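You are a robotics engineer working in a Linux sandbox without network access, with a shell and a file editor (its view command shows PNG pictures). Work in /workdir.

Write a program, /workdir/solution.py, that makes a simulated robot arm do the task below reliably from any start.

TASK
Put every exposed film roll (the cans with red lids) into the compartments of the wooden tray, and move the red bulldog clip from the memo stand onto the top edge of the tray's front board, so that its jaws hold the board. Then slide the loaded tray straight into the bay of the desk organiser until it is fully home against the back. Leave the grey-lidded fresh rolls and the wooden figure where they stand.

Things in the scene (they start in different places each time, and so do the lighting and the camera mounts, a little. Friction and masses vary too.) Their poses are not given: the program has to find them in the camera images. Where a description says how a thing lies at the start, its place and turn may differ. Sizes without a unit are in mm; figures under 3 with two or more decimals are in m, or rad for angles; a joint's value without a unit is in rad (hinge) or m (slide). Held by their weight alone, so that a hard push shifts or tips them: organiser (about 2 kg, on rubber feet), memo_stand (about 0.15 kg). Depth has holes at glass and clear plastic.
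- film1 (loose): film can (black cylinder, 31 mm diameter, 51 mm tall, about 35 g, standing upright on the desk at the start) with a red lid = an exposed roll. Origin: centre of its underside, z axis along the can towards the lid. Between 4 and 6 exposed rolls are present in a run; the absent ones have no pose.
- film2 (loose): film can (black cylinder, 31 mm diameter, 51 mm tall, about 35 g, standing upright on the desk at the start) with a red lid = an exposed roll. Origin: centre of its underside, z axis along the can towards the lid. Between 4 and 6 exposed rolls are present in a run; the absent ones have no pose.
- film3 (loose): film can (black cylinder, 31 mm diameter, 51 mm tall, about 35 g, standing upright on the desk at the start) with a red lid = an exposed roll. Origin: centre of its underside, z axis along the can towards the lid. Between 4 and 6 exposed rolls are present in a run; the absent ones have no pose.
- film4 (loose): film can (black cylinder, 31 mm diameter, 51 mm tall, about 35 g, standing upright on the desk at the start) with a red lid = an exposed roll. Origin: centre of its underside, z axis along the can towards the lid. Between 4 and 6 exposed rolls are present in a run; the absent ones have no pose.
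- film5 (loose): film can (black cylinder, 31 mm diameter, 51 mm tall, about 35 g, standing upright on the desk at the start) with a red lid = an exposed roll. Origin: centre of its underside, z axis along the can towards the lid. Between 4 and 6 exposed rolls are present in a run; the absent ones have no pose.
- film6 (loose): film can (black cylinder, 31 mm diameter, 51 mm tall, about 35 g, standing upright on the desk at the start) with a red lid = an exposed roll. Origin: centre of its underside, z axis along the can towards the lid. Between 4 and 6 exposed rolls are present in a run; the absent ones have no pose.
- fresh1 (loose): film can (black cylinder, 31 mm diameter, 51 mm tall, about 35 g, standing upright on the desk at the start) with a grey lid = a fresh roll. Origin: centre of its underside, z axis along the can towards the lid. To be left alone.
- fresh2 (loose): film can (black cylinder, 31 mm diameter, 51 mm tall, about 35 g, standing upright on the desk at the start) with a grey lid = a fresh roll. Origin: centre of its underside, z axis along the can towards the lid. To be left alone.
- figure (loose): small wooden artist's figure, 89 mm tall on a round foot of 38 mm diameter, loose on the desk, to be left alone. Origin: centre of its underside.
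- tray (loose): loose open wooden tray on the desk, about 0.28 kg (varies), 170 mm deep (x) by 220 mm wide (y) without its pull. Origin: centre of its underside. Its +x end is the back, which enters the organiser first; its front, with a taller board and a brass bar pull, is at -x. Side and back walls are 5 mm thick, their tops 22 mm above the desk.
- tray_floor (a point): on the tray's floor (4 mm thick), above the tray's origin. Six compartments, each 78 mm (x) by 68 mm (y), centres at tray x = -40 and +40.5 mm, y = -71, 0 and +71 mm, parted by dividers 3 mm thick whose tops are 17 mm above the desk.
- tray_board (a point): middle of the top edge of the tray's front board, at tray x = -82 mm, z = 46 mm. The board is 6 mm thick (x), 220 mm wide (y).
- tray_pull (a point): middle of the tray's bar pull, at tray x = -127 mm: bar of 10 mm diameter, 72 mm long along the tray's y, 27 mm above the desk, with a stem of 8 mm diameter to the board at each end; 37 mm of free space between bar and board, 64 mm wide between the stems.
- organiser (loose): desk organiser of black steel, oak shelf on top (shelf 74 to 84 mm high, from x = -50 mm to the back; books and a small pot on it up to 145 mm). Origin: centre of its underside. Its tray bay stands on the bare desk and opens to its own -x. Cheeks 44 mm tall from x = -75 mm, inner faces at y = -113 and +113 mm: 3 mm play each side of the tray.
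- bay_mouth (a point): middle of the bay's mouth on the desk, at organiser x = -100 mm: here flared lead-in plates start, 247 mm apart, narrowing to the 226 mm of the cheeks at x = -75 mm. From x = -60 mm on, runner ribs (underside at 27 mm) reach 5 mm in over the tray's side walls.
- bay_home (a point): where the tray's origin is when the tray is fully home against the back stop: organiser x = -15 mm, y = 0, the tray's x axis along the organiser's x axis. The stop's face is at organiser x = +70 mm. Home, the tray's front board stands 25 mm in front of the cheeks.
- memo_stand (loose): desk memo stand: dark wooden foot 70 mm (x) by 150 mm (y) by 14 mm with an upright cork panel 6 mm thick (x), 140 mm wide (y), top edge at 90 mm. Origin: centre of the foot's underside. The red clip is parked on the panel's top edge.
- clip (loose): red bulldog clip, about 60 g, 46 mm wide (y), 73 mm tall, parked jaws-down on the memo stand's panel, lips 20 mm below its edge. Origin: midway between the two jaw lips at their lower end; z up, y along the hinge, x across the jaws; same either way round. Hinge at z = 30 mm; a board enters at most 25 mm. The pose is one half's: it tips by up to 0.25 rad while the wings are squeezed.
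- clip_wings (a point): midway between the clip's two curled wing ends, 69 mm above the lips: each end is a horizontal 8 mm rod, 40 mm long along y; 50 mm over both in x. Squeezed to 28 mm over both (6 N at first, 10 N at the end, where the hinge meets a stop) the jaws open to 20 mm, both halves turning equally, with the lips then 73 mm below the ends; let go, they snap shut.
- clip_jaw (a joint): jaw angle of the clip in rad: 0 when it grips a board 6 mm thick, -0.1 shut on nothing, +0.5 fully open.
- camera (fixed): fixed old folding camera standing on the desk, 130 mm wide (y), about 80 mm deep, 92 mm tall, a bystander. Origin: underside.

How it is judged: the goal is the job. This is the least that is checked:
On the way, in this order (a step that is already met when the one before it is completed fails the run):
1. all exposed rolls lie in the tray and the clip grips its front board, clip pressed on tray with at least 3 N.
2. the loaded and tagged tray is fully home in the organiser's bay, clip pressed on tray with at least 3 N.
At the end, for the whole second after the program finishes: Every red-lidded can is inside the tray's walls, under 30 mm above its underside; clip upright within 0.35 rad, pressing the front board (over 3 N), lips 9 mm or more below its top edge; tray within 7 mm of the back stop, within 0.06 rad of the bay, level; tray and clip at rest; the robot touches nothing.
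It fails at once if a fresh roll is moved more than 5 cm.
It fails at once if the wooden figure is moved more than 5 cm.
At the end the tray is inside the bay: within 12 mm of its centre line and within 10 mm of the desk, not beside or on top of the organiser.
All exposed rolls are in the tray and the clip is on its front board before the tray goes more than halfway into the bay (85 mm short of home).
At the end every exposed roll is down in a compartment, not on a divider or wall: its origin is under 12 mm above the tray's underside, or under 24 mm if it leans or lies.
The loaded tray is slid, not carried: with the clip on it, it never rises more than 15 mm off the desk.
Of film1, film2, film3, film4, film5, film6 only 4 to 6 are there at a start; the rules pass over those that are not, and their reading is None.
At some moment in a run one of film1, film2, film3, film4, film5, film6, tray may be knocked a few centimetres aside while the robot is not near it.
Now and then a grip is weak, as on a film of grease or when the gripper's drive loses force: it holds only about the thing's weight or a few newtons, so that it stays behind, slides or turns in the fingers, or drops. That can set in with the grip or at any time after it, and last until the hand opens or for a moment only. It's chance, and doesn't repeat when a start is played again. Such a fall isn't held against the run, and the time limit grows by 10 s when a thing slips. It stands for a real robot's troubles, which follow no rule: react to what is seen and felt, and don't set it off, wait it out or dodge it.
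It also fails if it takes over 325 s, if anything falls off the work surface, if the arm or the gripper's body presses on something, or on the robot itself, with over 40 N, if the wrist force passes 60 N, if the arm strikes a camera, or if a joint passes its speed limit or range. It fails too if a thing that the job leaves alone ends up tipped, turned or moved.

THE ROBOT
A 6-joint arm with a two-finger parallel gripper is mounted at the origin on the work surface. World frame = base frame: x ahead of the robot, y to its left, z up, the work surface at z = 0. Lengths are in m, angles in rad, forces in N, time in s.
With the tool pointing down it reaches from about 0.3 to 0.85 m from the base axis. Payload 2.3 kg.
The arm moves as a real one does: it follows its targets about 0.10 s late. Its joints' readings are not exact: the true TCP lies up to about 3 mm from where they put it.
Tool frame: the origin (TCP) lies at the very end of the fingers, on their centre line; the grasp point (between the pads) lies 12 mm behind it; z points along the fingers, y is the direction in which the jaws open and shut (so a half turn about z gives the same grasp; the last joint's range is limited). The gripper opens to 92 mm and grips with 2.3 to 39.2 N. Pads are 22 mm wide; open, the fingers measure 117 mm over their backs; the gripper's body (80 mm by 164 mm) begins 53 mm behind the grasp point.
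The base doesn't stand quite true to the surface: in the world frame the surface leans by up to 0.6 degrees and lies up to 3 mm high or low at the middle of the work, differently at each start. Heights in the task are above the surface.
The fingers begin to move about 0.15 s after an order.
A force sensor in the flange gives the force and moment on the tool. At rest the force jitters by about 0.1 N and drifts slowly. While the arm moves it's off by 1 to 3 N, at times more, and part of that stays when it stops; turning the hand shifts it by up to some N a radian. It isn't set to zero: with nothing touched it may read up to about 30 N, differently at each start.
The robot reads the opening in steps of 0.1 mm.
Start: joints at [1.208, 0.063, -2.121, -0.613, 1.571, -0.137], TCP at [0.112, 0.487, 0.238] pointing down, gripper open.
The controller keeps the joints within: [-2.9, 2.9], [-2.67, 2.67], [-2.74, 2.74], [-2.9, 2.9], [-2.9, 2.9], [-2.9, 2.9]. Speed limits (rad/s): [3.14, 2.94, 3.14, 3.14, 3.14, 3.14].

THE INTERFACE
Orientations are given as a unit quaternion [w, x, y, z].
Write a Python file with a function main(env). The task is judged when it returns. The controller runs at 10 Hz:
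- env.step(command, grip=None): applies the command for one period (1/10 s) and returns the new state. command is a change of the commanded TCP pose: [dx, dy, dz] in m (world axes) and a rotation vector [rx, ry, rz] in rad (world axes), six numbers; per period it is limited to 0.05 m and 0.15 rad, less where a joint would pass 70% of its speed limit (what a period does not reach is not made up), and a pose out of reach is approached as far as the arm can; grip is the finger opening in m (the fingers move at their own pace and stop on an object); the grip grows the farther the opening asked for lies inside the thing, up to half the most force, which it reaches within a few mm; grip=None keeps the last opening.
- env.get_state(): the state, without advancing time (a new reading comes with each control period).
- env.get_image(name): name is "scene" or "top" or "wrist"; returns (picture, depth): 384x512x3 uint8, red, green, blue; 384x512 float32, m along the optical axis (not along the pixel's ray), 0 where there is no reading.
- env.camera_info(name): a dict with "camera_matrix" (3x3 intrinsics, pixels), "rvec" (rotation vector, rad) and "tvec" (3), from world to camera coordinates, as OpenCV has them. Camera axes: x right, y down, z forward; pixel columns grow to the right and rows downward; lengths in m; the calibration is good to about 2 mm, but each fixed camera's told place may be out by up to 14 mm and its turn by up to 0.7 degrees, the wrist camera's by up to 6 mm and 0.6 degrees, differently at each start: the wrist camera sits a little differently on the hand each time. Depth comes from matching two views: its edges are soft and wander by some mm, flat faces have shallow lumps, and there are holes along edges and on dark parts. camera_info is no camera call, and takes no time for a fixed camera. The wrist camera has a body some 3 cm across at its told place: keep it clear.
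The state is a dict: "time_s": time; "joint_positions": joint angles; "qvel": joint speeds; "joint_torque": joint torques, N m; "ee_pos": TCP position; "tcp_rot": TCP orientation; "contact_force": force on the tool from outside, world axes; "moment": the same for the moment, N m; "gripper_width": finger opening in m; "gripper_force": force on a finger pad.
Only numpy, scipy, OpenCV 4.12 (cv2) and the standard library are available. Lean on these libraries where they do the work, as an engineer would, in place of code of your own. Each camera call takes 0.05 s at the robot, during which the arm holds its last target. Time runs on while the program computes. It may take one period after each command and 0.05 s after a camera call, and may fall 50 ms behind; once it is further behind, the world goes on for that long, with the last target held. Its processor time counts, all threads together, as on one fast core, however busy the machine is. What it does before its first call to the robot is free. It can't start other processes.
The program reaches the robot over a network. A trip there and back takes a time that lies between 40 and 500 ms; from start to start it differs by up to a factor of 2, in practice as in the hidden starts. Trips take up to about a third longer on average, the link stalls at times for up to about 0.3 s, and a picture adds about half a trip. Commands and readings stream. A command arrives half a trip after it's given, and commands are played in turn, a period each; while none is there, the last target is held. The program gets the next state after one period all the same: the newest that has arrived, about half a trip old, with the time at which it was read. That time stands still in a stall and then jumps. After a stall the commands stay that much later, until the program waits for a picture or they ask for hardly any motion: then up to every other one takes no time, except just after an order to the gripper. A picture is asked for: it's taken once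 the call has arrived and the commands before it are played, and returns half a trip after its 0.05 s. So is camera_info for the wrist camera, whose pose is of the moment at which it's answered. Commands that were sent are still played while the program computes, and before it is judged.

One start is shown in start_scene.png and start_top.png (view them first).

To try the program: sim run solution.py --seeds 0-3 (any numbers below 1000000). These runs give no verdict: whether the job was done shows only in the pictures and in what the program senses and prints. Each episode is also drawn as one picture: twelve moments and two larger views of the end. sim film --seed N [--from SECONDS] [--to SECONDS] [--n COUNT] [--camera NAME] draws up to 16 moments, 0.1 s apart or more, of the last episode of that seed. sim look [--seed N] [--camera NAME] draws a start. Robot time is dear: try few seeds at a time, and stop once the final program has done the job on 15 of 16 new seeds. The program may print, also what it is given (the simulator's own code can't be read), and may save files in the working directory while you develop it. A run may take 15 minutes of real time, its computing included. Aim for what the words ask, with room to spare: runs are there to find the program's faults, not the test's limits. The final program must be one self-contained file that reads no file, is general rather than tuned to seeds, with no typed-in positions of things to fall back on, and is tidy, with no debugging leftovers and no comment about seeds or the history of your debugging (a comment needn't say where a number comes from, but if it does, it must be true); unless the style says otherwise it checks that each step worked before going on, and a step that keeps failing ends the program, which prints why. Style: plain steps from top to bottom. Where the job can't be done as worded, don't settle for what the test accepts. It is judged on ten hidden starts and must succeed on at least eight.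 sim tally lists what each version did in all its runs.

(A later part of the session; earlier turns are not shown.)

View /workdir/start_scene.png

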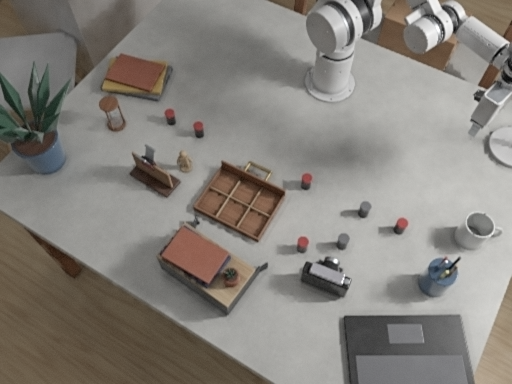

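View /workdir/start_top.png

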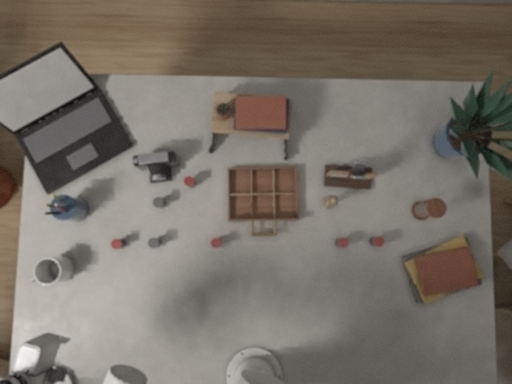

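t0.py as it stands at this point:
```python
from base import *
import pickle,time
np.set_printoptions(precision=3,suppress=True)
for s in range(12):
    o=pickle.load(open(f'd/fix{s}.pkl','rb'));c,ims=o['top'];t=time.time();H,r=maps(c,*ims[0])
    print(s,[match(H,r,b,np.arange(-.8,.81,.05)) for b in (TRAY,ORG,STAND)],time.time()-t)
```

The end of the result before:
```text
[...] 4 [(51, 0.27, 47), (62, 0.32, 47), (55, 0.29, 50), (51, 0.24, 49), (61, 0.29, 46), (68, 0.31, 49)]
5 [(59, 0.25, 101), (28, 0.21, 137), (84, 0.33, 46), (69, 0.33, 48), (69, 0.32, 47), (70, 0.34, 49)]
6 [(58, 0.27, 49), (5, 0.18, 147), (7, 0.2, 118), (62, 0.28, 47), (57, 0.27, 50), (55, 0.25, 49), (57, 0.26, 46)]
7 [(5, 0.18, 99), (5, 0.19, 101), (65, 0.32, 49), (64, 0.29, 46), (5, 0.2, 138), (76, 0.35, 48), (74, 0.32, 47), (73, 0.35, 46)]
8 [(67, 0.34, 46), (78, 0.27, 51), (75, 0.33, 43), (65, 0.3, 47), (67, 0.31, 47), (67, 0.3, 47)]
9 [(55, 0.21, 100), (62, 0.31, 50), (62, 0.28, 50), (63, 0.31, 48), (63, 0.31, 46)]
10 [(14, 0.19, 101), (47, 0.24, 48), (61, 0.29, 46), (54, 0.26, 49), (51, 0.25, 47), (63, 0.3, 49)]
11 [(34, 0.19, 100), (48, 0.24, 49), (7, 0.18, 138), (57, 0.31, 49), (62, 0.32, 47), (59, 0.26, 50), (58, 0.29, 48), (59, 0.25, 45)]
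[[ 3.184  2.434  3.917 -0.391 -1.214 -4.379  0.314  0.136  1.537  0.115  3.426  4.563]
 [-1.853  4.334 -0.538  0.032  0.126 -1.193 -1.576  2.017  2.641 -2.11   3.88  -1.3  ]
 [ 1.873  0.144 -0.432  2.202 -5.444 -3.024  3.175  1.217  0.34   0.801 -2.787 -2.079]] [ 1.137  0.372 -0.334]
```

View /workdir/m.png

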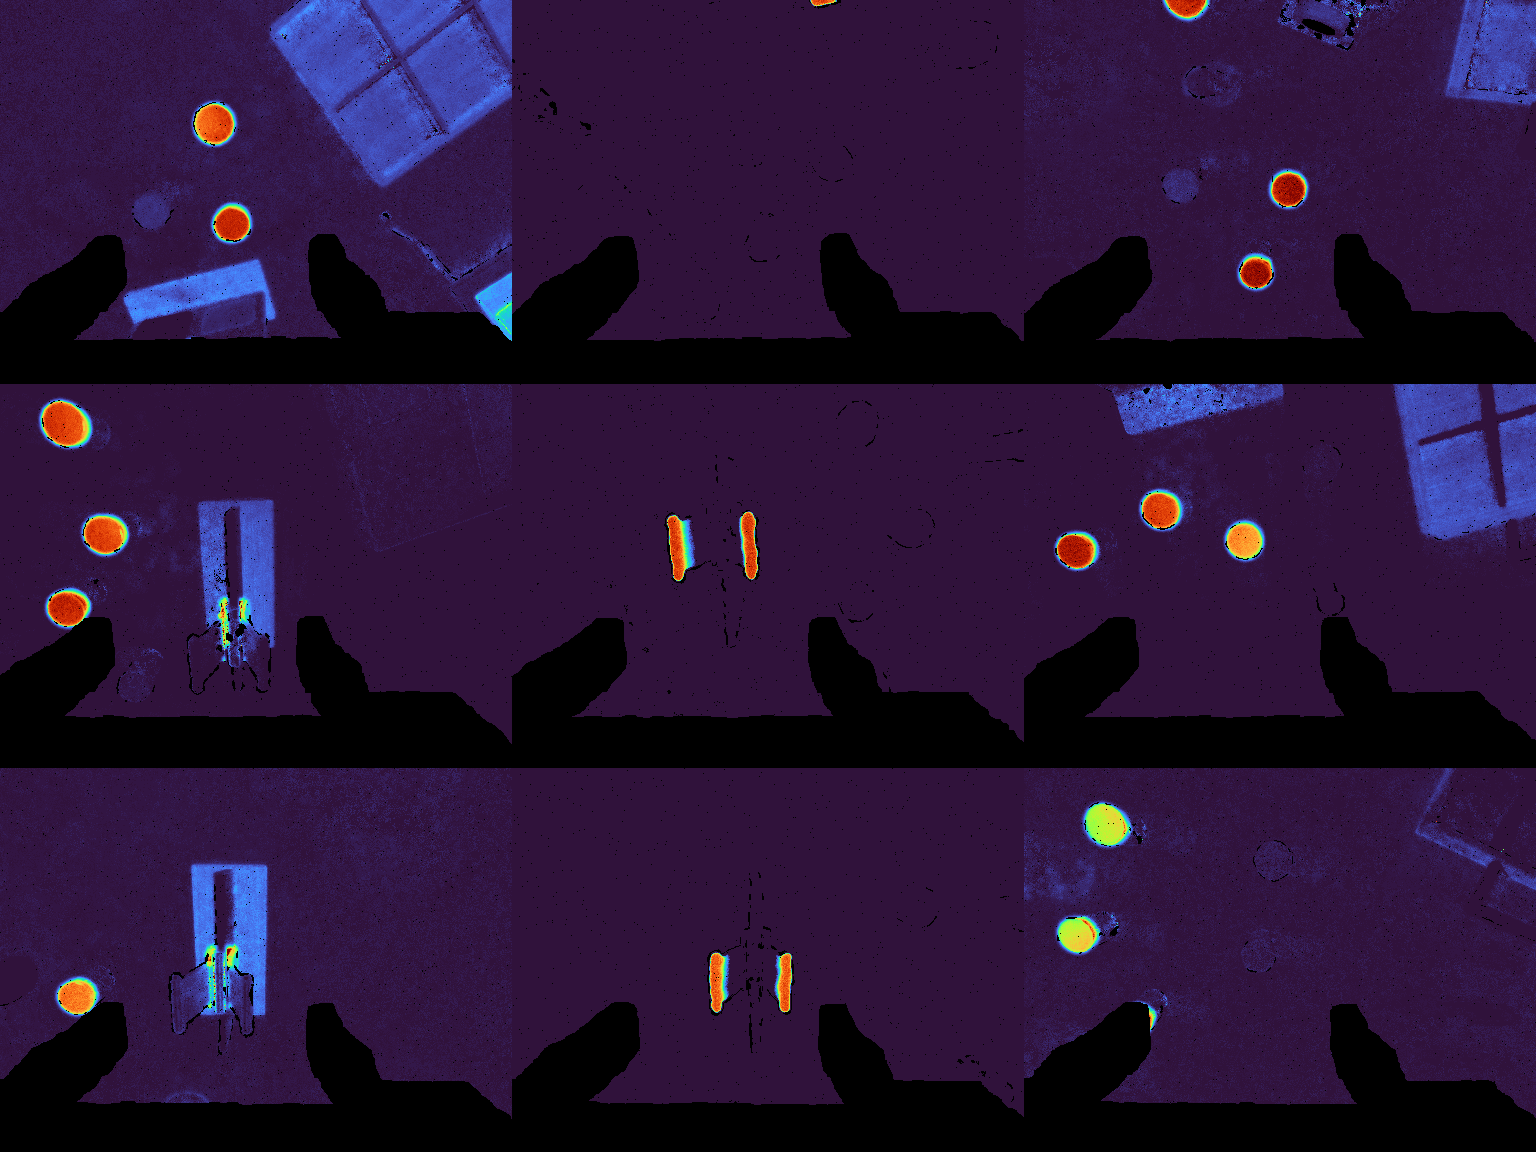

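```bash
cd /workdir; cat > solution.py <<'E'
"""Load the exposed film rolls into the tray, clip its front board and slide it into the organiser.

The top camera finds things roughly; the wrist camera, calibrated on the tray, measures each one
just before it is handled. A pose is (x, y, yaw) on the desk. The hand always points down; its
yaw is the direction of the tool's x axis, the side on which the wrist camera sits.
"""
import itertools
from collections import namedtuple

import cv2
import numpy as np
from scipy import ndimage, optimize
from scipy.spatial.transform import Rotation

cv2.setNumThreads(1)
MM = 0.001
QUARTER = np.pi / 2

# Wooden outlines in their own frames, anticlockwise: (from x, y, to x, y, bottom z, top z).
TRAY_EDGES = MM * np.array([(-78, -110, 85, -110, 0, 22), (85, -110, 85, 110, 0, 22),
                            (85, 110, -78, 110, 0, 22), (-85, 110, -85, -110, 0, 46)])
SHELF_EDGES = MM * np.array([(-50, -118.5, 75, -118.5, 74, 84), (75, 118.5, -50, 118.5, 74, 84),
                             (-50, 118.5, -50, -118.5, 74, 84)])
FOOT_EDGES = MM * np.array([(-35, -75, 35, -75, 0, 14), (35, -75, 35, 75, 0, 14),
                            (35, 75, -35, 75, 0, 14), (-35, 75, -35, -75, 0, 14)])
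# Top edges of thin walls: (from x, y, to x, y, z).
TRAY_WALLS = MM * np.array([(-80, -110, -80, 110, 46), (81, -110, 81, 110, 22),
                            (-80, -106, 80, -106, 22), (-80, 106, 80, 106, 22), (0, -105, 0, 105, 17),
                            (-80, -35.5, 80, -35.5, 17), (-80, 35.5, 80, 35.5, 17)])
LEAD_INS = MM * np.array([(-100, 123.5, -75, 113, 44), (-100, -123.5, -75, -113, 44)])

TRAY_HALF = MM * np.array([85, 110])
TRAY_FLOOR = 4 * MM
COMPARTMENTS = MM * np.array([(40.5, 0), (40.5, 71), (40.5, -71), (-40, 0), (-40, 71), (-40, -71)])
COMPARTMENT_HALF = MM * np.array([39, 34])
BOARD_X, BOARD_TOP = -82 * MM, 46 * MM
PULL_X, PULL_Z = -127 * MM, 27 * MM
HOME_X = -15 * MM                # the tray's origin in the organiser's frame when it is home
STAGE_X = -195 * MM              # the same when it is lined up just outside the mouth
ROLL_RADIUS, ROLL_HALF = 15.5 * MM, 25.5 * MM
PANEL_TOP = 90 * MM
CLIP_TALL = 73 * MM
CLIP_Y = -76 * MM                # place on the board that leaves the hand room at the pull
CLIP_HANG = 60 * MM              # from the TCP down to the lips of the squeezed clip
# Inner face of a finger: tool z, and how far it stands back from the pad.
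FINGER_PROFILE = MM * np.array([(-66, -46, -30, -26, -22), (3.3, 6.6, 2.7, 2.4, 0.2)])

LOOK_Z = 0.185
TRIES = 4

Roll = namedtuple("Roll", "centre axis")


class Failure(Exception):
    """A step could not be done."""


# ---------------------------------------------------------------- geometry

def rot2(angle):
    return np.array([[np.cos(angle), -np.sin(angle)], [np.sin(angle), np.cos(angle)]])


def to_world(pose, xy):
    return np.asarray(xy) @ rot2(pose[2]).T + pose[:2]


def to_local(pose, xy):
    return (np.asarray(xy) - pose[:2]) @ rot2(pose[2])


def pose_in(frame, pose):
    return np.r_[to_local(frame, pose[:2]), pose[2] - frame[2]]


def pose_from(frame, pose):
    return np.r_[to_world(frame, pose[:2]), pose[2] + frame[2]]


def box_distance(points, half):
    """Signed distance from points to a box about the origin."""
    beyond = np.abs(points) - half
    return np.linalg.norm(np.maximum(beyond, 0), axis=-1) + np.minimum(beyond.max(axis=-1), 0)


def wall_points(pose, walls):
    lines = np.vstack([np.linspace(wall[[0, 1, 4]], wall[[2, 3, 4]], 45) for wall in walls])
    return np.c_[to_world(pose, lines[:, :2]), lines[:, 2]]


def pointing_down(yaw):
    return Rotation.from_euler("z", yaw).as_matrix() @ np.diag([1.0, -1.0, -1.0])


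def hand_clearance(obstacles, xy, height, yaw, opening):
    """Least distance from obstacles (x, y, height) to the hand as it comes straight down."""
    local = np.c_[to_local(np.r_[xy, yaw], obstacles[:, :2]), obstacles[:, 2] - height]
    finger = opening / 2 + 6 * MM
    parts = [(0, finger, 12 * MM, 6.5 * MM, 0), (0, -finger, 12 * MM, 6.5 * MM, 0),
             (0, 0, 40 * MM, 82 * MM, 65 * MM), (75 * MM, -22 * MM, 22 * MM, 22 * MM, 130 * MM)]
    return min(box_distance(local - [x, y, low + 1], [dx, dy, 1]).min(initial=1.0)
               for x, y, dx, dy, low in parts)


# ---------------------------------------------------------------- seeing

def camera_pose(info):
    rot = Rotation.from_rotvec(np.ravel(info["rvec"])).as_matrix().T
    return rot, -rot @ np.ravel(info["tvec"])


def back_project(depth, matrix, rot, pos):
    v, u = np.indices(depth.shape)
    rays = np.dstack([u, v, np.ones_like(u)]) @ (rot @ np.linalg.inv(matrix)).T
    return rays * depth[..., None] + pos


class View:
    """One picture as world points, heights above the desk and colours relative to the desk's."""

    def __init__(self, picture, matrix, rot, pos, is_robot):
        rgb, self.depth = picture
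        self.matrix, self.rot, self.pos = matrix, rot, pos
        self.points = back_project(self.depth, matrix, rot, pos)
        self.xy, z = self.points[..., :2], self.points[..., 2]
        seen = (self.depth > 0) & (z > -0.05)
        self.valid = seen & ~ndimage.maximum_filter(seen & is_robot(self.points), 11)
        jump = cv2.morphologyEx(cv2.medianBlur(self.depth, 3), cv2.MORPH_GRADIENT, np.ones((3, 3)))
        self.firm = seen & (jump < 0.022 * self.depth)

        colour = rgb + np.float32(2)
        tint = colour[..., 0] / colour[..., 2]
        low = self.valid & (z < 0.03)
        grey = low & (tint < np.percentile(tint[low][::9], 20) + 0.08)
        r, g, b = np.moveaxis(colour / np.median(colour[grey][::9], axis=0), 2, 0)
        self.chroma = r - b
        self.warmth = (r - b) / (r + b)
        self.redness = 2 * (r - g) / (r + g) - self.warmth
        self.wood = self.warmth > 0.09

        desk = self.points[grey][::9]
        basis = np.c_[desk[:, :2], np.ones(len(desk))]
        error = desk[:, 2] - np.median(desk[:, 2])
        for limit in (10 * MM, 6 * MM, 4 * MM, 3 * MM):
            keep = np.abs(error) < limit
            self.plane = np.linalg.lstsq(basis[keep], desk[keep, 2], rcond=None)[0]
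            error = desk[:, 2] - basis @ self.plane
        self.height = z - self.desk_z(self.xy)
        self.bare = ~self.wood & (self.height < 0.02)

    def desk_z(self, xy):
        return xy @ self.plane[:2] + self.plane[2]

    def cloud(self, mask):
        """The masked pixels as (x, y, height)."""
        return np.c_[self.xy[mask], self.height[mask]]

    def project(self, xy, height):
        """Pixels and depths of the places at a height above the desk."""
        points = np.c_[xy, self.desk_z(xy)] + height * np.r_[-self.plane[:2], 1.0]
        seen = (points - self.pos) @ self.rot @ self.matrix.T
        return seen[:, :2] / seen[:, 2:], seen[:, 2]


def match_rectangle(view, inside, outside, half_size, guess, reach, turn):
    """Pose near the guess of a rectangle filled with `inside` pixels and ringed by `outside` ones."""
    cell, rim = 4 * MM, 16 * MM
    half = int((np.hypot(*half_size) + rim) / cell)
    n = int(reach / cell) + half
    side = 2 * n + 1
    index = np.round((view.xy - guess[:2]) / cell).astype(int) + n
    use = view.valid & np.all((index >= 0) & (index < side), axis=2)
    flat = index[use] @ [side, 1]
    votes = np.bincount(flat, 1.0 * inside[use] - outside[use], side ** 2)
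    votes = votes / np.maximum(np.bincount(flat, None, side ** 2), 1)
    votes = votes.reshape(side, side).astype(np.float32)
    grid = np.dstack(np.mgrid[-half:half + 1, -half:half + 1]) * cell
    best, pose = 0.4, None
    for yaw in guess[2] + np.arange(-turn, turn + 0.01, 0.05):
        beyond = box_distance(grid @ rot2(yaw), half_size)
        body, ring = beyond < 0, (beyond >= 0) & (beyond < rim)
        template = (body / body.sum() - ring / ring.sum()).astype(np.float32)
        score = cv2.matchTemplate(votes, template, cv2.TM_CCORR)
        peak = np.unravel_index(score.argmax(), score.shape)
        if score[peak] > best:
            best, pose = score[peak], np.r_[guess[:2] + (np.array(peak) + half - n) * cell, yaw]
    return pose


def trace_edge(view, pose, edge, span):
    """World points where wood gives way to grey within `span` of a model edge, and its line."""
    start, end, (bottom, top) = edge[:2], edge[2:4], edge[4:]
    length = np.linalg.norm(end - start)
    normal = rot2(-QUARTER) @ (end - start) / length
    level = normal @ start
    z = bottom if to_local(pose, view.pos[:2]) @ normal > level else top
    line = np.linspace(start, end, int(length / (3 * MM)))[1:-1]
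    offsets = np.arange(-span - 2 * MM, span + 4.1 * MM, 0.25 * MM)
    probes = to_world(pose, line[:, None] + offsets[:, None] * normal)
    pixels, distance = view.project(probes.reshape(-1, 2), z)

    def sample(image, order):
        values = ndimage.map_coordinates(image, pixels.T[::-1], order=order, output=float)
        return values.reshape(len(line), -1)

    drop = -ndimage.gaussian_filter1d(sample(view.chroma, 1), 4, axis=1, order=1)
    drop = drop[:, 8:-16] * (np.abs(sample(view.warmth, 1)[:, 24:]) < 0.08)
    hidden = sample(view.depth, 0) < distance.reshape(len(line), -1) - 15 * MM - (top - z)
    clear = (sample(view.valid, 0) > 0) & ~hidden
    good = (clear.mean(axis=1) > 0.8) & (drop.max(axis=1) > 0.003)
    found = probes[np.arange(len(line)), drop.argmax(axis=1) + 8][good]
    return np.c_[found, np.tile(np.r_[normal, level], (len(found), 1))]


def fit_outline(view, edges, pose):
    """Refine a rough pose on the wooden outline; None if too little of it agrees."""
    if pose is None:
        return None
    for span in (14 * MM, 6 * MM, 3 * MM):
        traced = np.vstack([trace_edge(view, pose, edge, span) for edge in edges])
        if len(traced) < 20:
            return None
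        found, normals, levels = traced[:, :2], traced[:, 2:4], traced[:, 4]
        fit = optimize.least_squares(lambda p: (to_local(p, found) * normals).sum(axis=1) - levels,
                                     pose, loss="cauchy", f_scale=span / 4)
        pose = fit.x
    support = np.abs(normals[np.abs(fit.fun) < 2 * MM]).sum(axis=0)
    return pose if support.min() >= 8 else None


def rough_tray(view, guess, reach, turn):
    return match_rectangle(view, view.wood & (view.height < 0.06), view.bare, TRAY_HALF, guess, reach, turn)


def rough_organiser(view, guess, reach, turn):
    shelf = match_rectangle(view, view.height > 0.065, view.height < 0.04, (62.5 * MM, 118.5 * MM),
                            guess, reach, turn)
    return None if shelf is None else pose_from(shelf, [-12.5 * MM, 0, 0])


def rough_stand(view, guess, reach, turn, free=True):
    h = view.height
    stand = view.wood & ((h < 0.028) | ((h > 0.06) & (h < 0.1)))
    return match_rectangle(view, stand & free, view.bare, (35 * MM, 75 * MM), guess, reach, turn)


def blobs(mask, least, most):
    """The connected parts of a mask whose pixel counts lie within limits."""
    labels, _ = ndimage.label(mask)
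    sizes = np.bincount(labels.ravel())
    return [labels == k for k in range(1, len(sizes)) if least <= sizes[k] <= most]


def fit_roll(lid, body):
    """Centre and axis (towards the lid) of a can from points on its lid and on its body."""
    top = lid[np.abs(lid[:, 2] - np.median(lid[:, 2])) < 2.5 * MM]
    if len(top) > 0.7 * len(lid) and np.linalg.eigvalsh(np.cov(top[:, :2].T))[0] > (5.5 * MM) ** 2:
        return Roll(top.mean(axis=0) - [0, 0, ROLL_HALF], np.array([0.0, 0.0, 1.0]))
    middle = lid.mean(axis=0)
    body = body[np.linalg.norm(body - middle, axis=1) < 0.06]
    lid, body = lid[::len(lid) // 60 + 1], body[::len(body) // 150 + 1]

    def misfit(q):
        axis = q[3:] / np.linalg.norm(q[3:])
        gaps = [[MM * (np.linalg.norm(q[3:]) - 1)]]
        for points, shift, half in ((lid, ROLL_HALF - 4 * MM, 4 * MM), (body, 0, ROLL_HALF)):
            along = (points - q[:3]) @ axis
            radial = np.linalg.norm(np.cross(points - q[:3], axis), axis=1)
            gaps.append(box_distance(np.c_[along - shift, radial], [half, ROLL_RADIUS]))
        return np.concatenate(gaps)

    axes = [np.r_[np.cos(a), np.sin(a), 0] for a in np.arange(6) * np.pi / 3] + [np.r_[0, 0, 1.0]]
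    starts = [np.r_[middle - 0.022 * axis - [0, 0, 0.01 * (1 - axis[2])], axis] for axis in axes]
    fits = [optimize.least_squares(misfit, start, loss="cauchy", f_scale=1.5 * MM, max_nfev=25,
                                   x_scale=[0.01] * 3 + [0.4] * 3) for start in starts]
    q = min(fits, key=lambda fit: fit.cost).x
    return Roll(q[:3], q[3:] / np.linalg.norm(q[3:]))


def find_rolls(view, usable):
    """The red-lidded cans among the usable pixels of a wrist view, as (x, y, height)."""
    red = (view.redness > 0.18) & usable
    body = view.cloud(usable & view.firm & ~view.wood & (view.height > 8 * MM))
    lids = [view.cloud(blob & view.firm) for blob in blobs(ndimage.binary_closing(red), 60, 9000)]
    rolls = []
    for lid in sorted(lids, key=len, reverse=True):
        if len(lid) >= 25 and np.ptp(lid[:, :2], axis=0).max() < 0.05:
            roll = fit_roll(lid, body)
            if all(np.linalg.norm(roll.centre - other.centre) > 0.025 for other in rolls):
                rolls.append(roll)
    return rolls


def roll_drop(roll):
    """How far a can's lowest point lies below its centre."""
    return ROLL_HALF * abs(roll.axis[2]) + ROLL_RADIUS * np.linalg.norm(roll.axis[:2])


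def compartment_of(roll, tray):
    """Index of the compartment in which a can is properly down, or None."""
    base, lid = roll.centre - ROLL_HALF * roll.axis, roll.centre + ROLL_HALF * roll.axis
    index = np.linalg.norm(COMPARTMENTS - to_local(tray, roll.centre[:2]), axis=1).argmin()
    within = np.abs(to_local(tray, [base[:2], lid[:2]]) - COMPARTMENTS[index]) < COMPARTMENT_HALF + 2 * MM
    down = base[2] < (9 * MM if roll.axis[2] > 0.9 else 22.5 * MM)
    return index if within.all() and down else None


def find_wings(view, board, top):
    """Middle of the clip's wing ends (x, y, height of their tops) over a board, or None."""
    local = to_local(board, view.xy)
    over = view.valid & view.firm & (box_distance(local, [0.04, 0.125]) < 0)
    over &= (view.height > top + 0.04) & (view.height < top + 0.075)
    rods = []
    for side in (-1, 1):
        wing = over & (side * local[..., 0] > 8 * MM)
        if wing.sum() < 100:
            return None
        crest = np.percentile(view.height[wing], 85)
        rod = local[wing & (view.height > crest - 3 * MM)]
        rods.append([np.median(rod[:, 0]), np.percentile(rod[:, 1], [3, 97]).mean(), crest])
    if abs(rods[1][0] - rods[0][0] - 42 * MM) > 7 * MM:
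        return None
    middle = np.mean(rods, axis=0)
    return np.r_[to_world(board, middle[:2]), middle[2]]


# ---------------------------------------------------------------- the robot

class Robot:
    """The arm's commanded pose, its gripper and its cameras."""

    def __init__(self, env):
        self.env = env
        self.state = env.get_state()
        self.adopt_reading()
        self.park_pos, self.park_yaw = self.pos, self.yaw
        self.top_info = env.camera_info("top")
        info = env.camera_info("wrist")
        self.matrix = np.asarray(info["camera_matrix"])
        rot, pos = camera_pose(info)
        self.eye_rot, self.eye_pos = self.rot.T @ rot, self.rot.T @ (pos - self.pos)
        self.plane = np.zeros(3)
        self.obstacles = np.zeros((0, 3))
        self.top_shift = np.zeros(2)

    @property
    def width(self):
        return self.state["gripper_width"]

    @property
    def force(self):
        """Force reading in the tool's axes, in which its offset stays nearly constant."""
        return self.rot.T @ self.state["contact_force"]

    def adopt_reading(self):
        """Take the pose that the arm reports as the commanded one; only when at rest and free."""
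        self.pos = np.array(self.state["ee_pos"])
        self.rot = Rotation.from_quat(self.state["tcp_rot"], scalar_first=True).as_matrix()
        self.yaw = np.arctan2(self.rot[1, 0], self.rot[0, 0])

    def above(self, xy, height):
        return np.r_[xy, self.plane @ np.r_[xy, 1] + height]

    def can_turn_to(self, xy, yaw):
        return abs(yaw - np.arctan2(xy[1], xy[0]) + 0.15) < 2.55 and abs(yaw) < 2.9

    def step(self, pos, yaw, grip=None):
        rot = pointing_down(yaw)
        turn = Rotation.from_matrix(rot @ self.rot.T).as_rotvec()
        self.state = self.env.step(np.r_[pos - self.pos, turn], grip)
        self.pos, self.rot, self.yaw = pos, rot, yaw

    def hold(self, periods, grip=None):
        for _ in range(periods):
            self.step(self.pos, self.yaw, grip)

    def settle(self):
        for _ in range(15):
            self.hold(1)
            there = np.linalg.norm(self.state["ee_pos"] - self.pos) < 2.5 * MM
            if there and np.abs(self.state["qvel"]).max() < 0.015:
                return

    def mean_force(self, periods=3):
        readings = []
        for _ in range(periods):
            self.hold(1)
            readings.append(self.force)
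        return np.mean(readings, axis=0)

    def follow(self, path, seconds, stop=None):
        """Ease along path(0..1) -> (x, y, z, yaw); False if `stop` cut the move short."""
        for u in np.linspace(0, 1, max(int(np.ceil(10 * seconds)), 2) + 1)[1:]:
            point = path(u * u * (3 - 2 * u))
            self.step(point[:3], point[3])
            if stop is not None and stop():
                return False
        return True

    def duration(self, distance, turn, speed):
        return max(1.5 * distance / speed, 1.5 * abs(turn) / 1.3, 2 * np.sqrt(distance))

    def move(self, pos, speed=0.25, stop=None):
        start, end = np.r_[self.pos, self.yaw], np.r_[pos, self.yaw]
        seconds = self.duration(np.linalg.norm(end - start), 0, speed)
        return self.follow(lambda u: start + u * (end - start), seconds, stop)

    def lower(self, xy, height, slow=20 * MM):
        """Come straight down, slowly at the end; False if the hand meets something."""
        self.move(self.above(xy, height + slow))
        self.settle()
        free = self.mean_force(2)

        def blocked():
            return free[2] - self.force[2] > 7

        if self.move(self.above(xy, height), 0.04, blocked):
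            self.settle()
            if not blocked():
                return True
        self.move(self.pos + [0, 0, 5 * MM])
        return False

    def travel(self, xy, height, yaw, hang=0.0):
        """Swing round the base to above xy, over the obstacles; a load hangs below the TCP."""
        start, end = (np.r_[np.hypot(*p[:2]), np.arctan2(p[1], p[0])] for p in (self.pos, xy))

        def ground(u):
            radius, bearing = start + u * (end - start)
            return radius * np.array([np.cos(bearing), np.sin(bearing)])

        track = np.array([ground(u) for u in np.linspace(0, 1, 30)])
        tall = self.obstacles[self.obstacles[:, 2] > 0.04]
        gap = np.linalg.norm(tall[:, None, :2] - track, axis=2).min(axis=1)
        safe = max(tall[gap < 0.075, 2].max(initial=0.06) + hang + 0.025,
                   tall[gap < 0.125, 2].max(initial=0.06) - 0.04)
        if self.pos[2] < self.above(self.pos[:2], safe)[2]:
            self.move(self.above(self.pos[:2], safe))
        z0, z1, yaw0 = self.pos[2], self.above(xy, max(safe, height))[2], self.yaw
        length = np.hypot(np.linalg.norm(np.diff(track, axis=0), axis=1).sum(), z1 - z0)
        turn = max(abs(yaw - yaw0), 0.75 * abs(yaw - yaw0 - end[1] + start[1]))
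        self.follow(lambda u: np.r_[ground(u), z0 + u * (z1 - z0), yaw0 + u * (yaw - yaw0)],
                    self.duration(length, turn, 0.35))

    def grip(self, width):
        """Order an opening and wait until the fingers have stopped."""
        before = self.width
        self.hold(3, width)
        history = [self.state]
        for waited in range(30):
            self.hold(1)
            if self.state["time_s"] > history[-1]["time_s"]:
                history.append(self.state)
            started = abs(self.width - before) > 2 * MM or waited > 10
            still = len(history) > 2 and abs(self.width - history[-3]["gripper_width"]) < 0.4 * MM
            if abs(self.width - width) < 1 * MM or (started and still):
                return

    def look(self, hang=0.0):
        """A wrist view from rest; the hand and its load are not valid in it."""
        self.settle()
        picture = self.env.get_image("wrist")
        self.state = self.env.get_state()
        self.adopt_reading()

        def is_robot(points):
            below = self.pos[2] - points[..., 2]
            near = np.linalg.norm(points[..., :2] - self.pos[:2], axis=2) < 0.04
            return below < 8 * MM + hang * near

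        view = View(picture, self.matrix, self.rot @ self.eye_rot, self.pos + self.rot @ self.eye_pos, is_robot)
        self.plane = view.plane
        return view

    def look_from(self, frame, x, y, yaw, height=LOOK_Z, hang=0.0):
        pose = pose_from(frame, [x, y, yaw])
        self.travel(pose[:2], height, pose[2], hang)
        return self.look(hang)

    def survey(self):
        """A view from the top camera with the arm parked aside."""
        if np.linalg.norm(self.pos - self.park_pos) > 0.01:
            self.travel(self.park_pos[:2], self.park_pos[2], self.park_yaw)
            self.settle()
        arm = np.r_[self.park_pos[:2] / 2, np.arctan2(self.park_pos[1], self.park_pos[0])]
        half = np.linalg.norm(self.park_pos[:2]) / 2 + 0.13, 0.15

        def is_robot(points):
            return (box_distance(to_local(arm, points[..., :2]), half) < 0) & (points[..., 2] > 0.12)

        rot, pos = camera_pose(self.top_info)
        return View(self.env.get_image("top"), np.asarray(self.top_info["camera_matrix"]), rot,
                    pos + np.r_[self.top_shift, 0], is_robot)

    def map_obstacles(self, view, tray):
        """Remember all that stands on the desk within reach, other than the tray."""
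        radius = np.linalg.norm(view.xy, axis=2)
        raised = (cv2.blur(view.height, (3, 3)) > 15 * MM) | view.wood
        off_tray = box_distance(to_local(tray, view.xy) + [0.025, 0], TRAY_HALF + [0.025, 0]) > 12 * MM
        self.obstacles = view.cloud(view.valid & raised & off_tray & (radius > 0.2) & (radius < 0.95))[::2]

    def forget(self, xy):
        self.obstacles = self.obstacles[np.linalg.norm(self.obstacles[:, :2] - xy, axis=1) > 0.032]

    def best_yaw(self, obstacles, xy, height, yaws, opening):
        """Of the given yaws, one with room for the hand and little turning; also that room."""
        near = obstacles[np.linalg.norm(obstacles[:, :2] - xy, axis=1) < 0.14]
        options = [(yaw, hand_clearance(near, xy, height, yaw, opening))
                   for yaw in yaws if self.can_turn_to(xy, yaw)]
        return max(options, key=lambda o: min(o[1], 18 * MM) - 2 * MM * abs(o[0] - self.yaw))


# ---------------------------------------------------------------- steps

def say(robot, text):
    print(f"{robot.state['time_s']:6.1f} s  {text}")


def find_layout(robot):
    """Rough poses of tray, organiser and memo stand in a first view from the top."""
    view = robot.survey()
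    ahead = np.array([0.55, 0, 0])          # middle of the arm's reach
    tray = rough_tray(view, ahead, 0.35, 1.2)
    organiser = rough_organiser(view, ahead, 0.4, 1.2)
    if tray is None or organiser is None:
        raise Failure("the tray or the organiser is not to be seen")
    free = box_distance(to_local(tray, view.xy), [0.14, 0.12]) > 0
    free &= box_distance(to_local(organiser, view.xy), [0.1, 0.14]) > 0
    stand = rough_stand(view, ahead, 0.5, QUARTER, free)
    if stand is None:
        raise Failure("the memo stand is not to be seen")
    robot.map_obstacles(view, tray)
    return view, tray, organiser, stand


def see_tray(robot, guess, x=0.0, y=0.0, yaw=0.0, height=LOOK_Z, hang=0.0):
    """Measure the tray from a place given in its own frame, following it if it has moved."""
    for attempt in range(TRIES):
        view = robot.look_from(guess, x, y, yaw, height + 0.03 * attempt, hang)
        rough = rough_tray(view, guess, 0.1, 0.5)
        tray = fit_outline(view, TRAY_EDGES, rough)
        if tray is not None and np.linalg.norm(tray[:2] - guess[:2]) < 0.035:
            return view, tray
        guess = guess if rough is None else rough
    raise Failure("the tray's outline cannot be measured")


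def camera_height_error(robot, view):
    """How far the wrist camera sits from its told place along the tool's axis, by the fingers."""
    points = (view.points[view.firm] - robot.pos) @ robot.rot
    points = points[(np.abs(points[:, 2] + 0.039) < 0.027) & (np.abs(points[:, 0] + 0.001) < 0.006)]

    def misfit(q):
        inner = np.interp(points[:, 2] + q[1], *FINGER_PROFILE)
        return np.abs(points[:, 1] + q[0]) - robot.width / 2 - inner

    return optimize.least_squares(misfit, [0, 0], loss="cauchy", f_scale=0.7 * MM, x_scale=MM).x[1]


def calibrate(robot, tray):
    """Correct the wrist camera's pose so that views of the tray from all sides agree."""
    for _ in range(TRIES):
        sights = []
        for x, yaw in ((-0.085, QUARTER), (0.035, QUARTER), (-0.01, 0), (0, -QUARTER)):
            view, tray = see_tray(robot, tray, x, 0, yaw, 0.17)
            corners = to_world(tray, TRAY_EDGES[:, :2])
            in_camera = (np.c_[corners, view.desk_z(corners)] - view.pos) @ view.rot
            sights.append((robot.rot, robot.pos, in_camera @ robot.eye_rot.T))

        def spread(q):
            turn, eye = Rotation.from_rotvec(q[:3]), robot.eye_pos + [q[3], q[4], 0]
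            world = np.array([(turn.apply(seen) + eye) @ rot.T + pos for rot, pos, seen in sights])
            return (world - world.mean(axis=0)).ravel()

        fit = optimize.least_squares(spread, np.zeros(5))
        if np.abs(fit.fun).max() < 1.5 * MM:
            robot.eye_rot = Rotation.from_rotvec(fit.x[:3]).as_matrix() @ robot.eye_rot
            robot.eye_pos = robot.eye_pos + [fit.x[3], fit.x[4], 0]
            robot.eye_pos[2] += camera_height_error(robot, robot.look())
            return tray
        say(robot, "the views of the tray disagree; calibrating again")
    raise Failure("the wrist camera cannot be calibrated")


def see_organiser(robot, guess):
    """Measure the organiser from both sides of its shelf."""
    for attempt in range(TRIES):
        poses = []
        for yaw in (-QUARTER, QUARTER):
            view = robot.look_from(guess, -0.07, 0, yaw, 0.19 + 0.015 * attempt)
            poses.append(fit_outline(view, SHELF_EDGES, rough_organiser(view, guess, 0.06, 0.2)))
        if all(pose is not None for pose in poses) and np.all(np.ptp(poses, axis=0) < [4 * MM, 4 * MM, 0.015]):
            return np.mean(poses, axis=0)
    raise Failure("the organiser cannot be measured")


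def red_spots(view):
    """Places of red lids in a view from the top."""
    red = view.valid & (view.redness > 0.14) & (np.linalg.norm(view.xy, axis=2) < 0.9)
    lids = [view.cloud(blob) for blob in blobs(red, 25, 170)]
    return [np.median(lid[:, :2], axis=0) for lid in lids if 0.025 < np.median(lid[:, 2]) < 0.07]


def new_spots(view, first):
    """Places of can-sized things that were not there in the first view from the top."""
    risen = cv2.blur(view.height - first.height, (3, 3)) > 15 * MM
    risen &= view.valid & first.valid & (view.height < 0.07)
    return [np.median(view.xy[blob], axis=0) for blob in blobs(risen, 35, 400)]


def pick_roll(robot, spot, tray):
    """Grasp the exposed roll nearest to a place; False if that did not work."""
    yaw = robot.yaw if robot.can_turn_to(spot, robot.yaw) else 0.0
    view = robot.look_from(np.r_[spot, yaw], -0.01, 0, 0)
    rolls = [roll for roll in find_rolls(view, view.valid & (view.height < 0.075))
             if np.linalg.norm(roll.centre[:2] - spot) < 0.09]
    if not rolls:
        say(robot, "no exposed roll at that place")
        return False
    roll = min(rolls, key=lambda r: np.linalg.norm(r.centre[:2] - spot))
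    xy = roll.centre[:2]
    robot.forget(spot)
    robot.forget(xy)
    around = view.cloud(view.valid & view.firm & (view.height > 8 * MM))[::4]
    along = np.clip((around - roll.centre) @ roll.axis, -ROLL_HALF, ROLL_HALF)
    around = around[np.linalg.norm(around - roll.centre - along[:, None] * roll.axis, axis=1) > 22 * MM]
    obstacles = np.vstack([around, robot.obstacles, wall_points(tray, TRAY_WALLS)])

    if roll.axis[2] > 0.95:
        yaws, heights = robot.yaw + np.arange(-12, 13) * np.pi / 12, [7 * MM, 12 * MM]
    else:
        yaws, heights = np.arctan2(roll.axis[1], roll.axis[0]) + np.pi * np.arange(-1, 2), [-10 * MM, -4 * MM]
    for rise, opening in itertools.product(heights, (58 * MM, 48 * MM, 41 * MM)):
        height = roll.centre[2] + rise
        yaw, room = robot.best_yaw(obstacles, xy, height, yaws, opening)
        if room > 4 * MM:
            break
    if room < -2 * MM:
        say(robot, "no room for the hand at that roll")
        return False
    robot.hold(1, opening)
    robot.travel(xy, 0.1, yaw)
    if robot.lower(xy, height, 24 * MM if roll.axis[2] > 0.95 else 30 * MM):
        robot.grip(20 * MM)
        if 27 * MM < robot.width < 37 * MM:
            robot.move(robot.above(xy, height + 0.04))
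            return True
        robot.grip(opening)
    say(robot, "missed the roll")
    robot.move(robot.above(xy, 0.12))
    return False


def held_roll(robot, view):
    """The can in the hand, with its centre relative to the TCP in level axes along the hand's."""
    hand = np.r_[robot.pos[:2], robot.yaw]
    tcp_height = robot.pos[2] - view.desk_z(hand[:2])
    local = np.dstack([to_local(hand, view.xy), view.height - tcp_height])
    between = (view.depth > 0) & (box_distance(local, [0.05, robot.width / 2 - 1 * MM, 0.055]) < 0)
    lid = local[between & view.firm & (view.redness > 0.18)]
    if robot.width < 27 * MM:
        return None
    if len(lid) < 25:
        return Roll(np.array([0, 0, 10 * MM]), np.array([-1.0, 0, 0]))      # lying, lid out of sight
    return fit_roll(lid, local[between & view.firm & ~view.wood])


def place_roll(robot, tray, taken):
    """Set the held roll into a free compartment; the tray's pose and whether that worked."""
    side = np.clip(np.round((robot.yaw - tray[2]) / QUARTER), -1, 1) * QUARTER
    view, tray = see_tray(robot, tray, 0, 0, side, 0.135, hang=0.045)
    roll = held_roll(robot, view)
    if roll is None:
        say(robot, "the roll slipped out of the hand")
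        return tray, False
    standing = view.cloud(view.valid & view.firm & (view.height > 26 * MM))[::4]
    local = to_local(tray, standing[:, :2])
    free = [k for k, middle in enumerate(COMPARTMENTS)
            if k not in taken and (box_distance(local - middle, COMPARTMENT_HALF - 8 * MM) < 0).sum() < 15]
    if not free:
        free = [k for k in range(len(COMPARTMENTS)) if k not in taken]
    middle = to_world(tray, COMPARTMENTS[free[0]])
    height = TRAY_FLOOR + 1.5 * MM + roll_drop(roll) - roll.centre[2]
    opening = robot.width + 9 * MM
    obstacles = np.vstack([standing, robot.obstacles, wall_points(tray, TRAY_WALLS)])
    yaw, _ = robot.best_yaw(obstacles, middle, height, tray[2] + QUARTER * np.arange(-2, 3), opening)
    xy = middle - rot2(yaw) @ [roll.centre[0], 0]
    robot.travel(xy, 0.115, yaw, hang=0.03)
    down = robot.lower(xy, height)
    held = robot.width > 27 * MM
    robot.grip(opening)
    robot.move(robot.above(xy, 0.11))
    if down and held:
        taken.add(free[0])
    else:
        say(robot, "the roll was not set down cleanly")
    return tray, down and held


def inspect_tray(robot, tray):
    """The tray's pose, the compartments with a roll down in them, and the rolls that are not."""
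    view, tray = see_tray(robot, tray, 0.0, 0, QUARTER, 0.2)
    over = box_distance(to_local(tray, view.xy), TRAY_HALF) < 0.02
    rolls = find_rolls(view, view.valid & over & (view.height < 0.09))
    seats = [compartment_of(roll, tray) for roll in rolls]
    astray = [roll.centre[:2] for roll, seat in zip(rolls, seats) if seat is None]
    return tray, [seat for seat in seats if seat is not None], astray


def load_rolls(robot, first, tray):
    """Move rolls until all that were seen at first are seen down in compartments."""
    spots = red_spots(first)
    count, seats, setbacks = len(spots), [], 0
    say(robot, f"{count} exposed rolls on the desk")
    while setbacks <= TRIES:
        taken = set(seats)
        while spots:
            spots.sort(key=lambda spot: -np.linalg.norm(spot - robot.pos[:2]))
            if not pick_roll(robot, spots.pop(), tray):
                continue
            tray, placed = place_roll(robot, tray, taken)
            if not placed:
                break
        view = robot.survey()
        rough = rough_tray(view, tray, 0.12, 0.5)
        tray, seats, astray = inspect_tray(robot, tray if rough is None else rough)
        robot.map_obstacles(view, tray if rough is None else rough)
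        spots = list(astray)
        lost = new_spots(view, first) if len(seats) < count else []
        for spot in red_spots(view) + lost:
            outside = box_distance(to_local(tray, spot), TRAY_HALF) > 8 * MM
            if outside and all(np.linalg.norm(spot - other) > 0.035 for other in spots):
                spots.append(spot)
        say(robot, f"{len(seats)} rolls down in the tray, {len(spots)} to fetch")
        if not spots and len(seats) >= count:
            return tray
        setbacks += 1
    raise Failure("not all exposed rolls could be brought into compartments")


def clip_is_open(robot):
    return 25.5 * MM < robot.width < 32 * MM


def take_clip(robot, stand):
    """Squeeze the clip's wings and lift it off the memo stand; the side its camera is on."""
    side = QUARTER if robot.can_turn_to(stand, stand[2] + QUARTER) else -QUARTER
    for _ in range(TRIES):
        robot.hold(1, 0.07)
        view = robot.look_from(stand, 0, 0, side, 0.21)
        found = fit_outline(view, FOOT_EDGES, rough_stand(view, stand, 0.05, 0.3))
        stand = stand if found is None else found
        wings = find_wings(view, stand, PANEL_TOP)
        if found is not None and wings is not None:
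            view = robot.look_from(np.r_[wings[:2], stand[2] + side], -0.04, 0.022, 0, 0.18)
            wings = find_wings(view, stand, PANEL_TOP)
        if found is None or wings is None:
            continue
        robot.travel(wings[:2], 0.17, stand[2] + side)
        height = wings[2] - 17 * MM
        if robot.lower(wings[:2], height):
            robot.grip(54 * MM)
            robot.hold(2, 22 * MM)
            robot.move(robot.above(wings[:2], height + 3 * MM))
            robot.grip(22 * MM)
            if clip_is_open(robot):
                robot.move(robot.above(wings[:2], height + 0.045), 0.06, lambda: not clip_is_open(robot))
                robot.settle()
            if clip_is_open(robot):
                return side
        say(robot, "the clip did not come off the stand")
        robot.move(robot.above(wings[:2], height), 0.06)
        robot.grip(0.07)
    raise Failure("the clip cannot be taken off the memo stand")


def put_clip(robot, tray, side):
    """Lower the open clip over the tray's front board and let it snap shut."""
    view, tray = see_tray(robot, tray, -0.05, -0.02, side, 0.16, hang=0.075)
    if not clip_is_open(robot):
        raise Failure("the clip slipped on the way")
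    xy = to_world(tray, [BOARD_X, CLIP_Y])
    robot.travel(xy, 0.14, tray[2] + side, hang=CLIP_HANG)
    robot.look(0.075)
    if not robot.lower(xy, BOARD_TOP + CLIP_HANG - 20 * MM, 27 * MM):
        raise Failure("the clip does not go onto the board")
    robot.grip(0.066)
    robot.move(robot.above(xy, 0.14))
    return tray


def clip_depth(robot, tray):
    """The tray's pose, and how far the clip's lips are below the board's edge (None if not on it)."""
    view, tray = see_tray(robot, tray, -0.07, -0.03, QUARTER)
    wings = find_wings(view, pose_from(tray, [BOARD_X, 0, 0]), BOARD_TOP - 5 * MM)
    if wings is None or abs(to_local(tray, wings[:2])[0] - BOARD_X) > 10 * MM:
        return tray, None
    return tray, BOARD_TOP + CLIP_TALL - wings[2]


def plan_slide(robot, tray, organiser):
    """Tray poses leading to just outside the bay's mouth, as clear of other things as may be."""
    obstacles = np.vstack([robot.obstacles, wall_points(organiser, LEAD_INS)[::3]])
    points = to_local(organiser, obstacles[:, :2])
    start = pose_in(organiser, tray)
    points = points[np.linalg.norm(points - [STAGE_X - 0.03, start[1] / 2], axis=1) < 0.27]
    points = np.unique(np.round(points / (4 * MM)), axis=0) * 4 * MM

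    def room(pose):
        return box_distance(to_local(pose, points), TRAY_HALF).min(initial=1.0)

    def merit(route):
        poses = np.vstack([np.linspace(a, b, 7)[1:] for a, b in zip(route, route[1:])])
        length = np.linalg.norm(np.diff(route, axis=0) * [1, 1, 0.13], axis=1).sum()
        return min(min(map(room, poses)), 12 * MM) - 0.02 * length

    routes = []
    for back, short, shifted, turned in itertools.product((0, 0.025, 0.05, 0.09), (0, 0.02),
                                                          (0, 0.5, 1), (0, 0.5, 1)):
        via = [min(start[0], STAGE_X) - back, start[1] * (1 - shifted), start[2] * (1 - turned)]
        routes.append(np.array([start, via, [STAGE_X - short, 0, 0]]))
    return [pose_from(organiser, pose) for pose in max(routes, key=merit)[1:]]


def take_pull(robot, tray):
    """Grasp the middle of the tray's bar pull, one finger on each side of the bar."""
    xy = to_world(tray, [PULL_X, 0])
    robot.hold(1, 28 * MM)
    robot.travel(xy, 0.125, tray[2] + QUARTER)
    if robot.lower(xy, PULL_Z - 12 * MM, 25 * MM):
        robot.grip(0.0)
        if 7 * MM < robot.width < 13 * MM:
            return True
    say(robot, "missed the pull")
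    return False


def leave_pull(robot):
    robot.grip(28 * MM)
    robot.move(robot.above(robot.pos[:2], 0.125))


def slide(robot, start, end, speed, free):
    """Slide the held tray between two poses; False if it jams or twists in the fingers."""
    def path(u):
        pose = start + u * (end - start)
        return np.r_[robot.above(to_world(pose, [PULL_X, 0]), PULL_Z - 12 * MM), pose[2] + QUARTER]

    def trouble():
        return np.linalg.norm((robot.force - free)[:2]) > 11 or not 7 * MM < robot.width < 13 * MM

    distance = np.linalg.norm((end - start) * [1, 1, 0.13])
    return robot.follow(path, robot.duration(distance, 0, speed), trouble)


def press_home(robot, organiser):
    """Creep on until the back stop is felt, then ease off; False if it is not felt."""
    ahead = np.r_[rot2(organiser[2])[:, 0], 0]
    robot.settle()
    sliding = robot.mean_force()
    for _ in range(18):
        robot.step(robot.pos + 0.5 * MM * ahead, robot.yaw)
        robot.hold(3)
        if (sliding - robot.mean_force(1)) @ robot.rot.T @ ahead > 4:
            return True
    return False


def stow_tray(robot, tray, organiser):
    """Line the tray up with the bay, slide it in and see that it is home."""
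    for _ in range(2 * TRIES):
        x, y, yaw = pose_in(organiser, tray)
        say(robot, f"tray {(HOME_X - x) / MM:.1f} mm short of home, {y / MM:.1f} mm aside, turned {yaw:.3f} rad")
        if HOME_X - x < 3 * MM and abs(y) < 6 * MM and abs(yaw) < 0.04:
            return tray
        lined_up = abs(y) < 6 * MM and abs(yaw) < 0.04
        if take_pull(robot, tray):
            free = robot.mean_force()
            if lined_up:
                route = [pose_from(organiser, [max(x, STAGE_X), 0, 0]),
                         pose_from(organiser, [max(x, HOME_X - 3 * MM), 0, 0])]
            else:
                route = plan_slide(robot, tray, organiser)
            for goal in route:
                arrived = slide(robot, tray, goal, 0.045, free)
                tray = pose_from(np.r_[robot.pos[:2], robot.yaw - QUARTER], [-PULL_X, 0, 0])
                if not arrived:
                    say(robot, "the tray jammed or twisted in the fingers")
                    break
            if arrived and lined_up:
                press_home(robot, organiser)
            robot.settle()
        leave_pull(robot)
        _, tray = see_tray(robot, tray, -0.07, 0, QUARTER)
    raise Failure("the tray cannot be brought home")


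def main(env):
    robot = Robot(env)
    try:
        first, rough, organiser, stand = find_layout(robot)
        tray = calibrate(robot, rough)
        rough = organiser
        organiser = see_organiser(robot, rough)
        robot.top_shift = organiser[:2] - rough[:2]
        first.xy += robot.top_shift
        robot.obstacles[:, :2] += robot.top_shift
        stand[:2] += robot.top_shift

        tray = load_rolls(robot, first, tray)

        side = take_clip(robot, stand)
        tray = put_clip(robot, tray, side)
        tray, depth = clip_depth(robot, tray)
        say(robot, f"clip depth {depth}")

        tray = stow_tray(robot, tray, organiser)
        say(robot, "done")
    except Failure as reason:
        say(robot, f"stopped: {reason}")
E
cat > devtail.py <<'E'

import pickle, hashlib, traceback
np.set_printoptions(precision=4,suppress=True,linewidth=200)
_main=main
LOG=dict(steps=[],ims=[])
_look=Robot.look
def _l(self,hang=0.0):
    v=_look(self,hang);LOG['ims'][-1].update(rot=v.rot,pos=v.pos,K=v.matrix,tcp=self.pos,trot=self.rot,yaw=self.yaw,hang=hang,width=self.width);return v
Robot.look=_l
_step=Robot.step
def _s(self,pos,yaw,grip=None):
    _step(self,pos,yaw,grip);s=self.state
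    LOG['steps'].append(np.r_[s['time_s'],pos,yaw,s['ee_pos'],self.force,s['gripper_width'],s['gripper_force'],s['moment']])
Robot.step=_s
def _trace(name,fmt=lambda r:r):
    f=globals()[name]
    def g(*a,**k):
        r=f(*a,**k);print('      .',name,len(LOG['ims'])-1,round(LOG['steps'][-1][0],1) if LOG['steps'] else 0,fmt(r));return r
    globals()[name]=g
for n in TRACE: _trace(n,(lambda r:r[1]) if n=='see_tray' else (lambda r:r))
class Env:
    def __init__(s,e): s.e=e
    def __getattr__(s,n): return getattr(s.e,n)
    def get_image(s,n):
        im=s.e.get_image(n);LOG['ims'].append(dict(name=n,im=im,t=s.e.get_state()['time_s']));return im
def main(env):
    LOG['top']=env.camera_info('top')
    try: _main(Env(env))
    except Exception: print(traceback.format_exc())
    h=hashlib.md5(np.asarray(LOG['top']['tvec']).tobytes()).hexdigest()[:6]
    pickle.dump(LOG,open(f'/workdir/d/r_{h}.pkl','wb'));print('log',h)
E
cat > mk.sh <<'E'
#!/bin/bash
# mk.sh "traced names" [extra file]
{ cat solution.py; echo "TRACE='$1'.split()"; cat devtail.py; [ -n "$2" ] && cat $2; } > dev.py
E
chmod +x mk.sh
cat > t6.py <<'E'
from solution import *
import pickle
np.set_printoptions(precision=3,suppress=True,linewidth=200)
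for s in range(12):
    o=pickle.load(open(f'd/fix{s}.pkl','rb'))
    class E:
        def get_state(_):return o['s']
        def camera_info(_,n):return o[n][0]
        def get_image(_,n):return o[n][1][0]
    r=Robot(E());v,*p=find_layout(r);print(s,*p,len(red_spots(v)),len(r.obstacles),r.obstacles[r.obstacles[:,2]>.16][:,1].max(),np.array([pose_in(p[1],q) for q in plan_slide(r,p[0],p[1])]).ravel(),pose_in(p[1],p[0]))
E
time python3 t6.py
```

```text
0 [ 0.574  0.    -0.1  ] [ 0.79  -0.023 -0.1  ] [ 0.614 -0.34  -0.521] 6 10524 -0.49048016167589625 [-0.217  0.001  0.    -0.215 -0.     0.   ] [-0.217  0.001  0.   ]
1 [0.542 0.068 0.25 ] [0.75  0.071 0.1  ] [0.574 0.372 0.179] 5 9982 -0.4811521114780384 [-0.207  0.018  0.075 -0.215  0.     0.   ] [-0.207  0.018  0.15 ]
2 [ 0.57   0.016 -0.4  ] [ 0.786 -0.023 -0.05 ] [ 0.642 -0.312 -0.121] 5 9863 -0.495969599375692 [-0.217  0.029 -0.35  -0.215  0.     0.   ] [-0.217  0.029 -0.35 ]
3 [ 0.546 -0.036  0.1  ] [0.762 0.008 0.   ] [ 0.598 -0.34  -0.021] 5 10167 -0.5042515485214234 [-0.216 -0.044  0.1   -0.215 -0.     0.   ] [-0.216 -0.044  0.1  ]
4 [ 0.546 -0.04  -0.35 ] [ 0.746 -0.035 -0.1  ] [ 0.678  0.224 -0.021] 6 9768 -0.4924322610677991 [-0.198 -0.013 -0.125 -0.195  0.     0.   ] [-0.198 -0.025 -0.25 ]
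5 [ 0.538 -0.032 -0.5  ] [ 0.778  0.013 -0.05 ] [ 0.582 -0.332 -0.371] 4 10168 -0.4991116673660064 [-0.237 -0.057 -0.45  -0.215 -0.     0.   ] [-0.237 -0.057 -0.45 ]
6 [ 0.57  -0.072 -0.25 ] [ 0.774  0.017 -0.05 ] [ 0.634 -0.312  0.329] 5 10427 -0.4952393003201985 [-0.199 -0.099 -0.2   -0.195 -0.     0.   ] [-0.199 -0.099 -0.2  ]
7 [0.578 0.068 0.1  ] [ 0.766  0.045 -0.05 ] [ 0.626  0.344 -0.021] 5 10529 -0.4917946234038473 [-0.195  0.007  0.075 -0.215 -0.     0.   ] [-0.188  0.014  0.15 ]
8 [ 0.55  -0.064  0.05 ] [0.77  0.055 0.05 ] [ 0.51  -0.344 -0.321] 6 10253 -0.505562730291073 [-0.225 -0.108  0.    -0.195  0.     0.   ] [-0.225 -0.108  0.   ]
9 [0.57  0.036 0.   ] [ 0.802 -0.017  0.05 ] [ 0.654 -0.252 -0.221] 4 9650 -0.4870829035261372 [-0.229  0.064 -0.05  -0.215 -0.     0.   ] [-0.229  0.064 -0.05 ]
10 [0.582 0.056 0.1  ] [ 0.79  -0.027 -0.05 ] [ 0.594  0.32  -0.171] 5 9846 -0.4929124072997362 [-0.211  0.073  0.15  -0.195 -0.     0.   ] [-0.211  0.073  0.15 ]
11 [ 0.538  0.012 -0.05 ] [ 0.754 -0.031 -0.05 ] [ 0.614  0.292 -0.021] 6 10170 0.5538926679718282 [-0.217  0.033  0.    -0.215 -0.     0.   ] [-0.217  0.033  0.   ]

real	0m8.183s
user	0m8.048s
sys	0m0.334s
```

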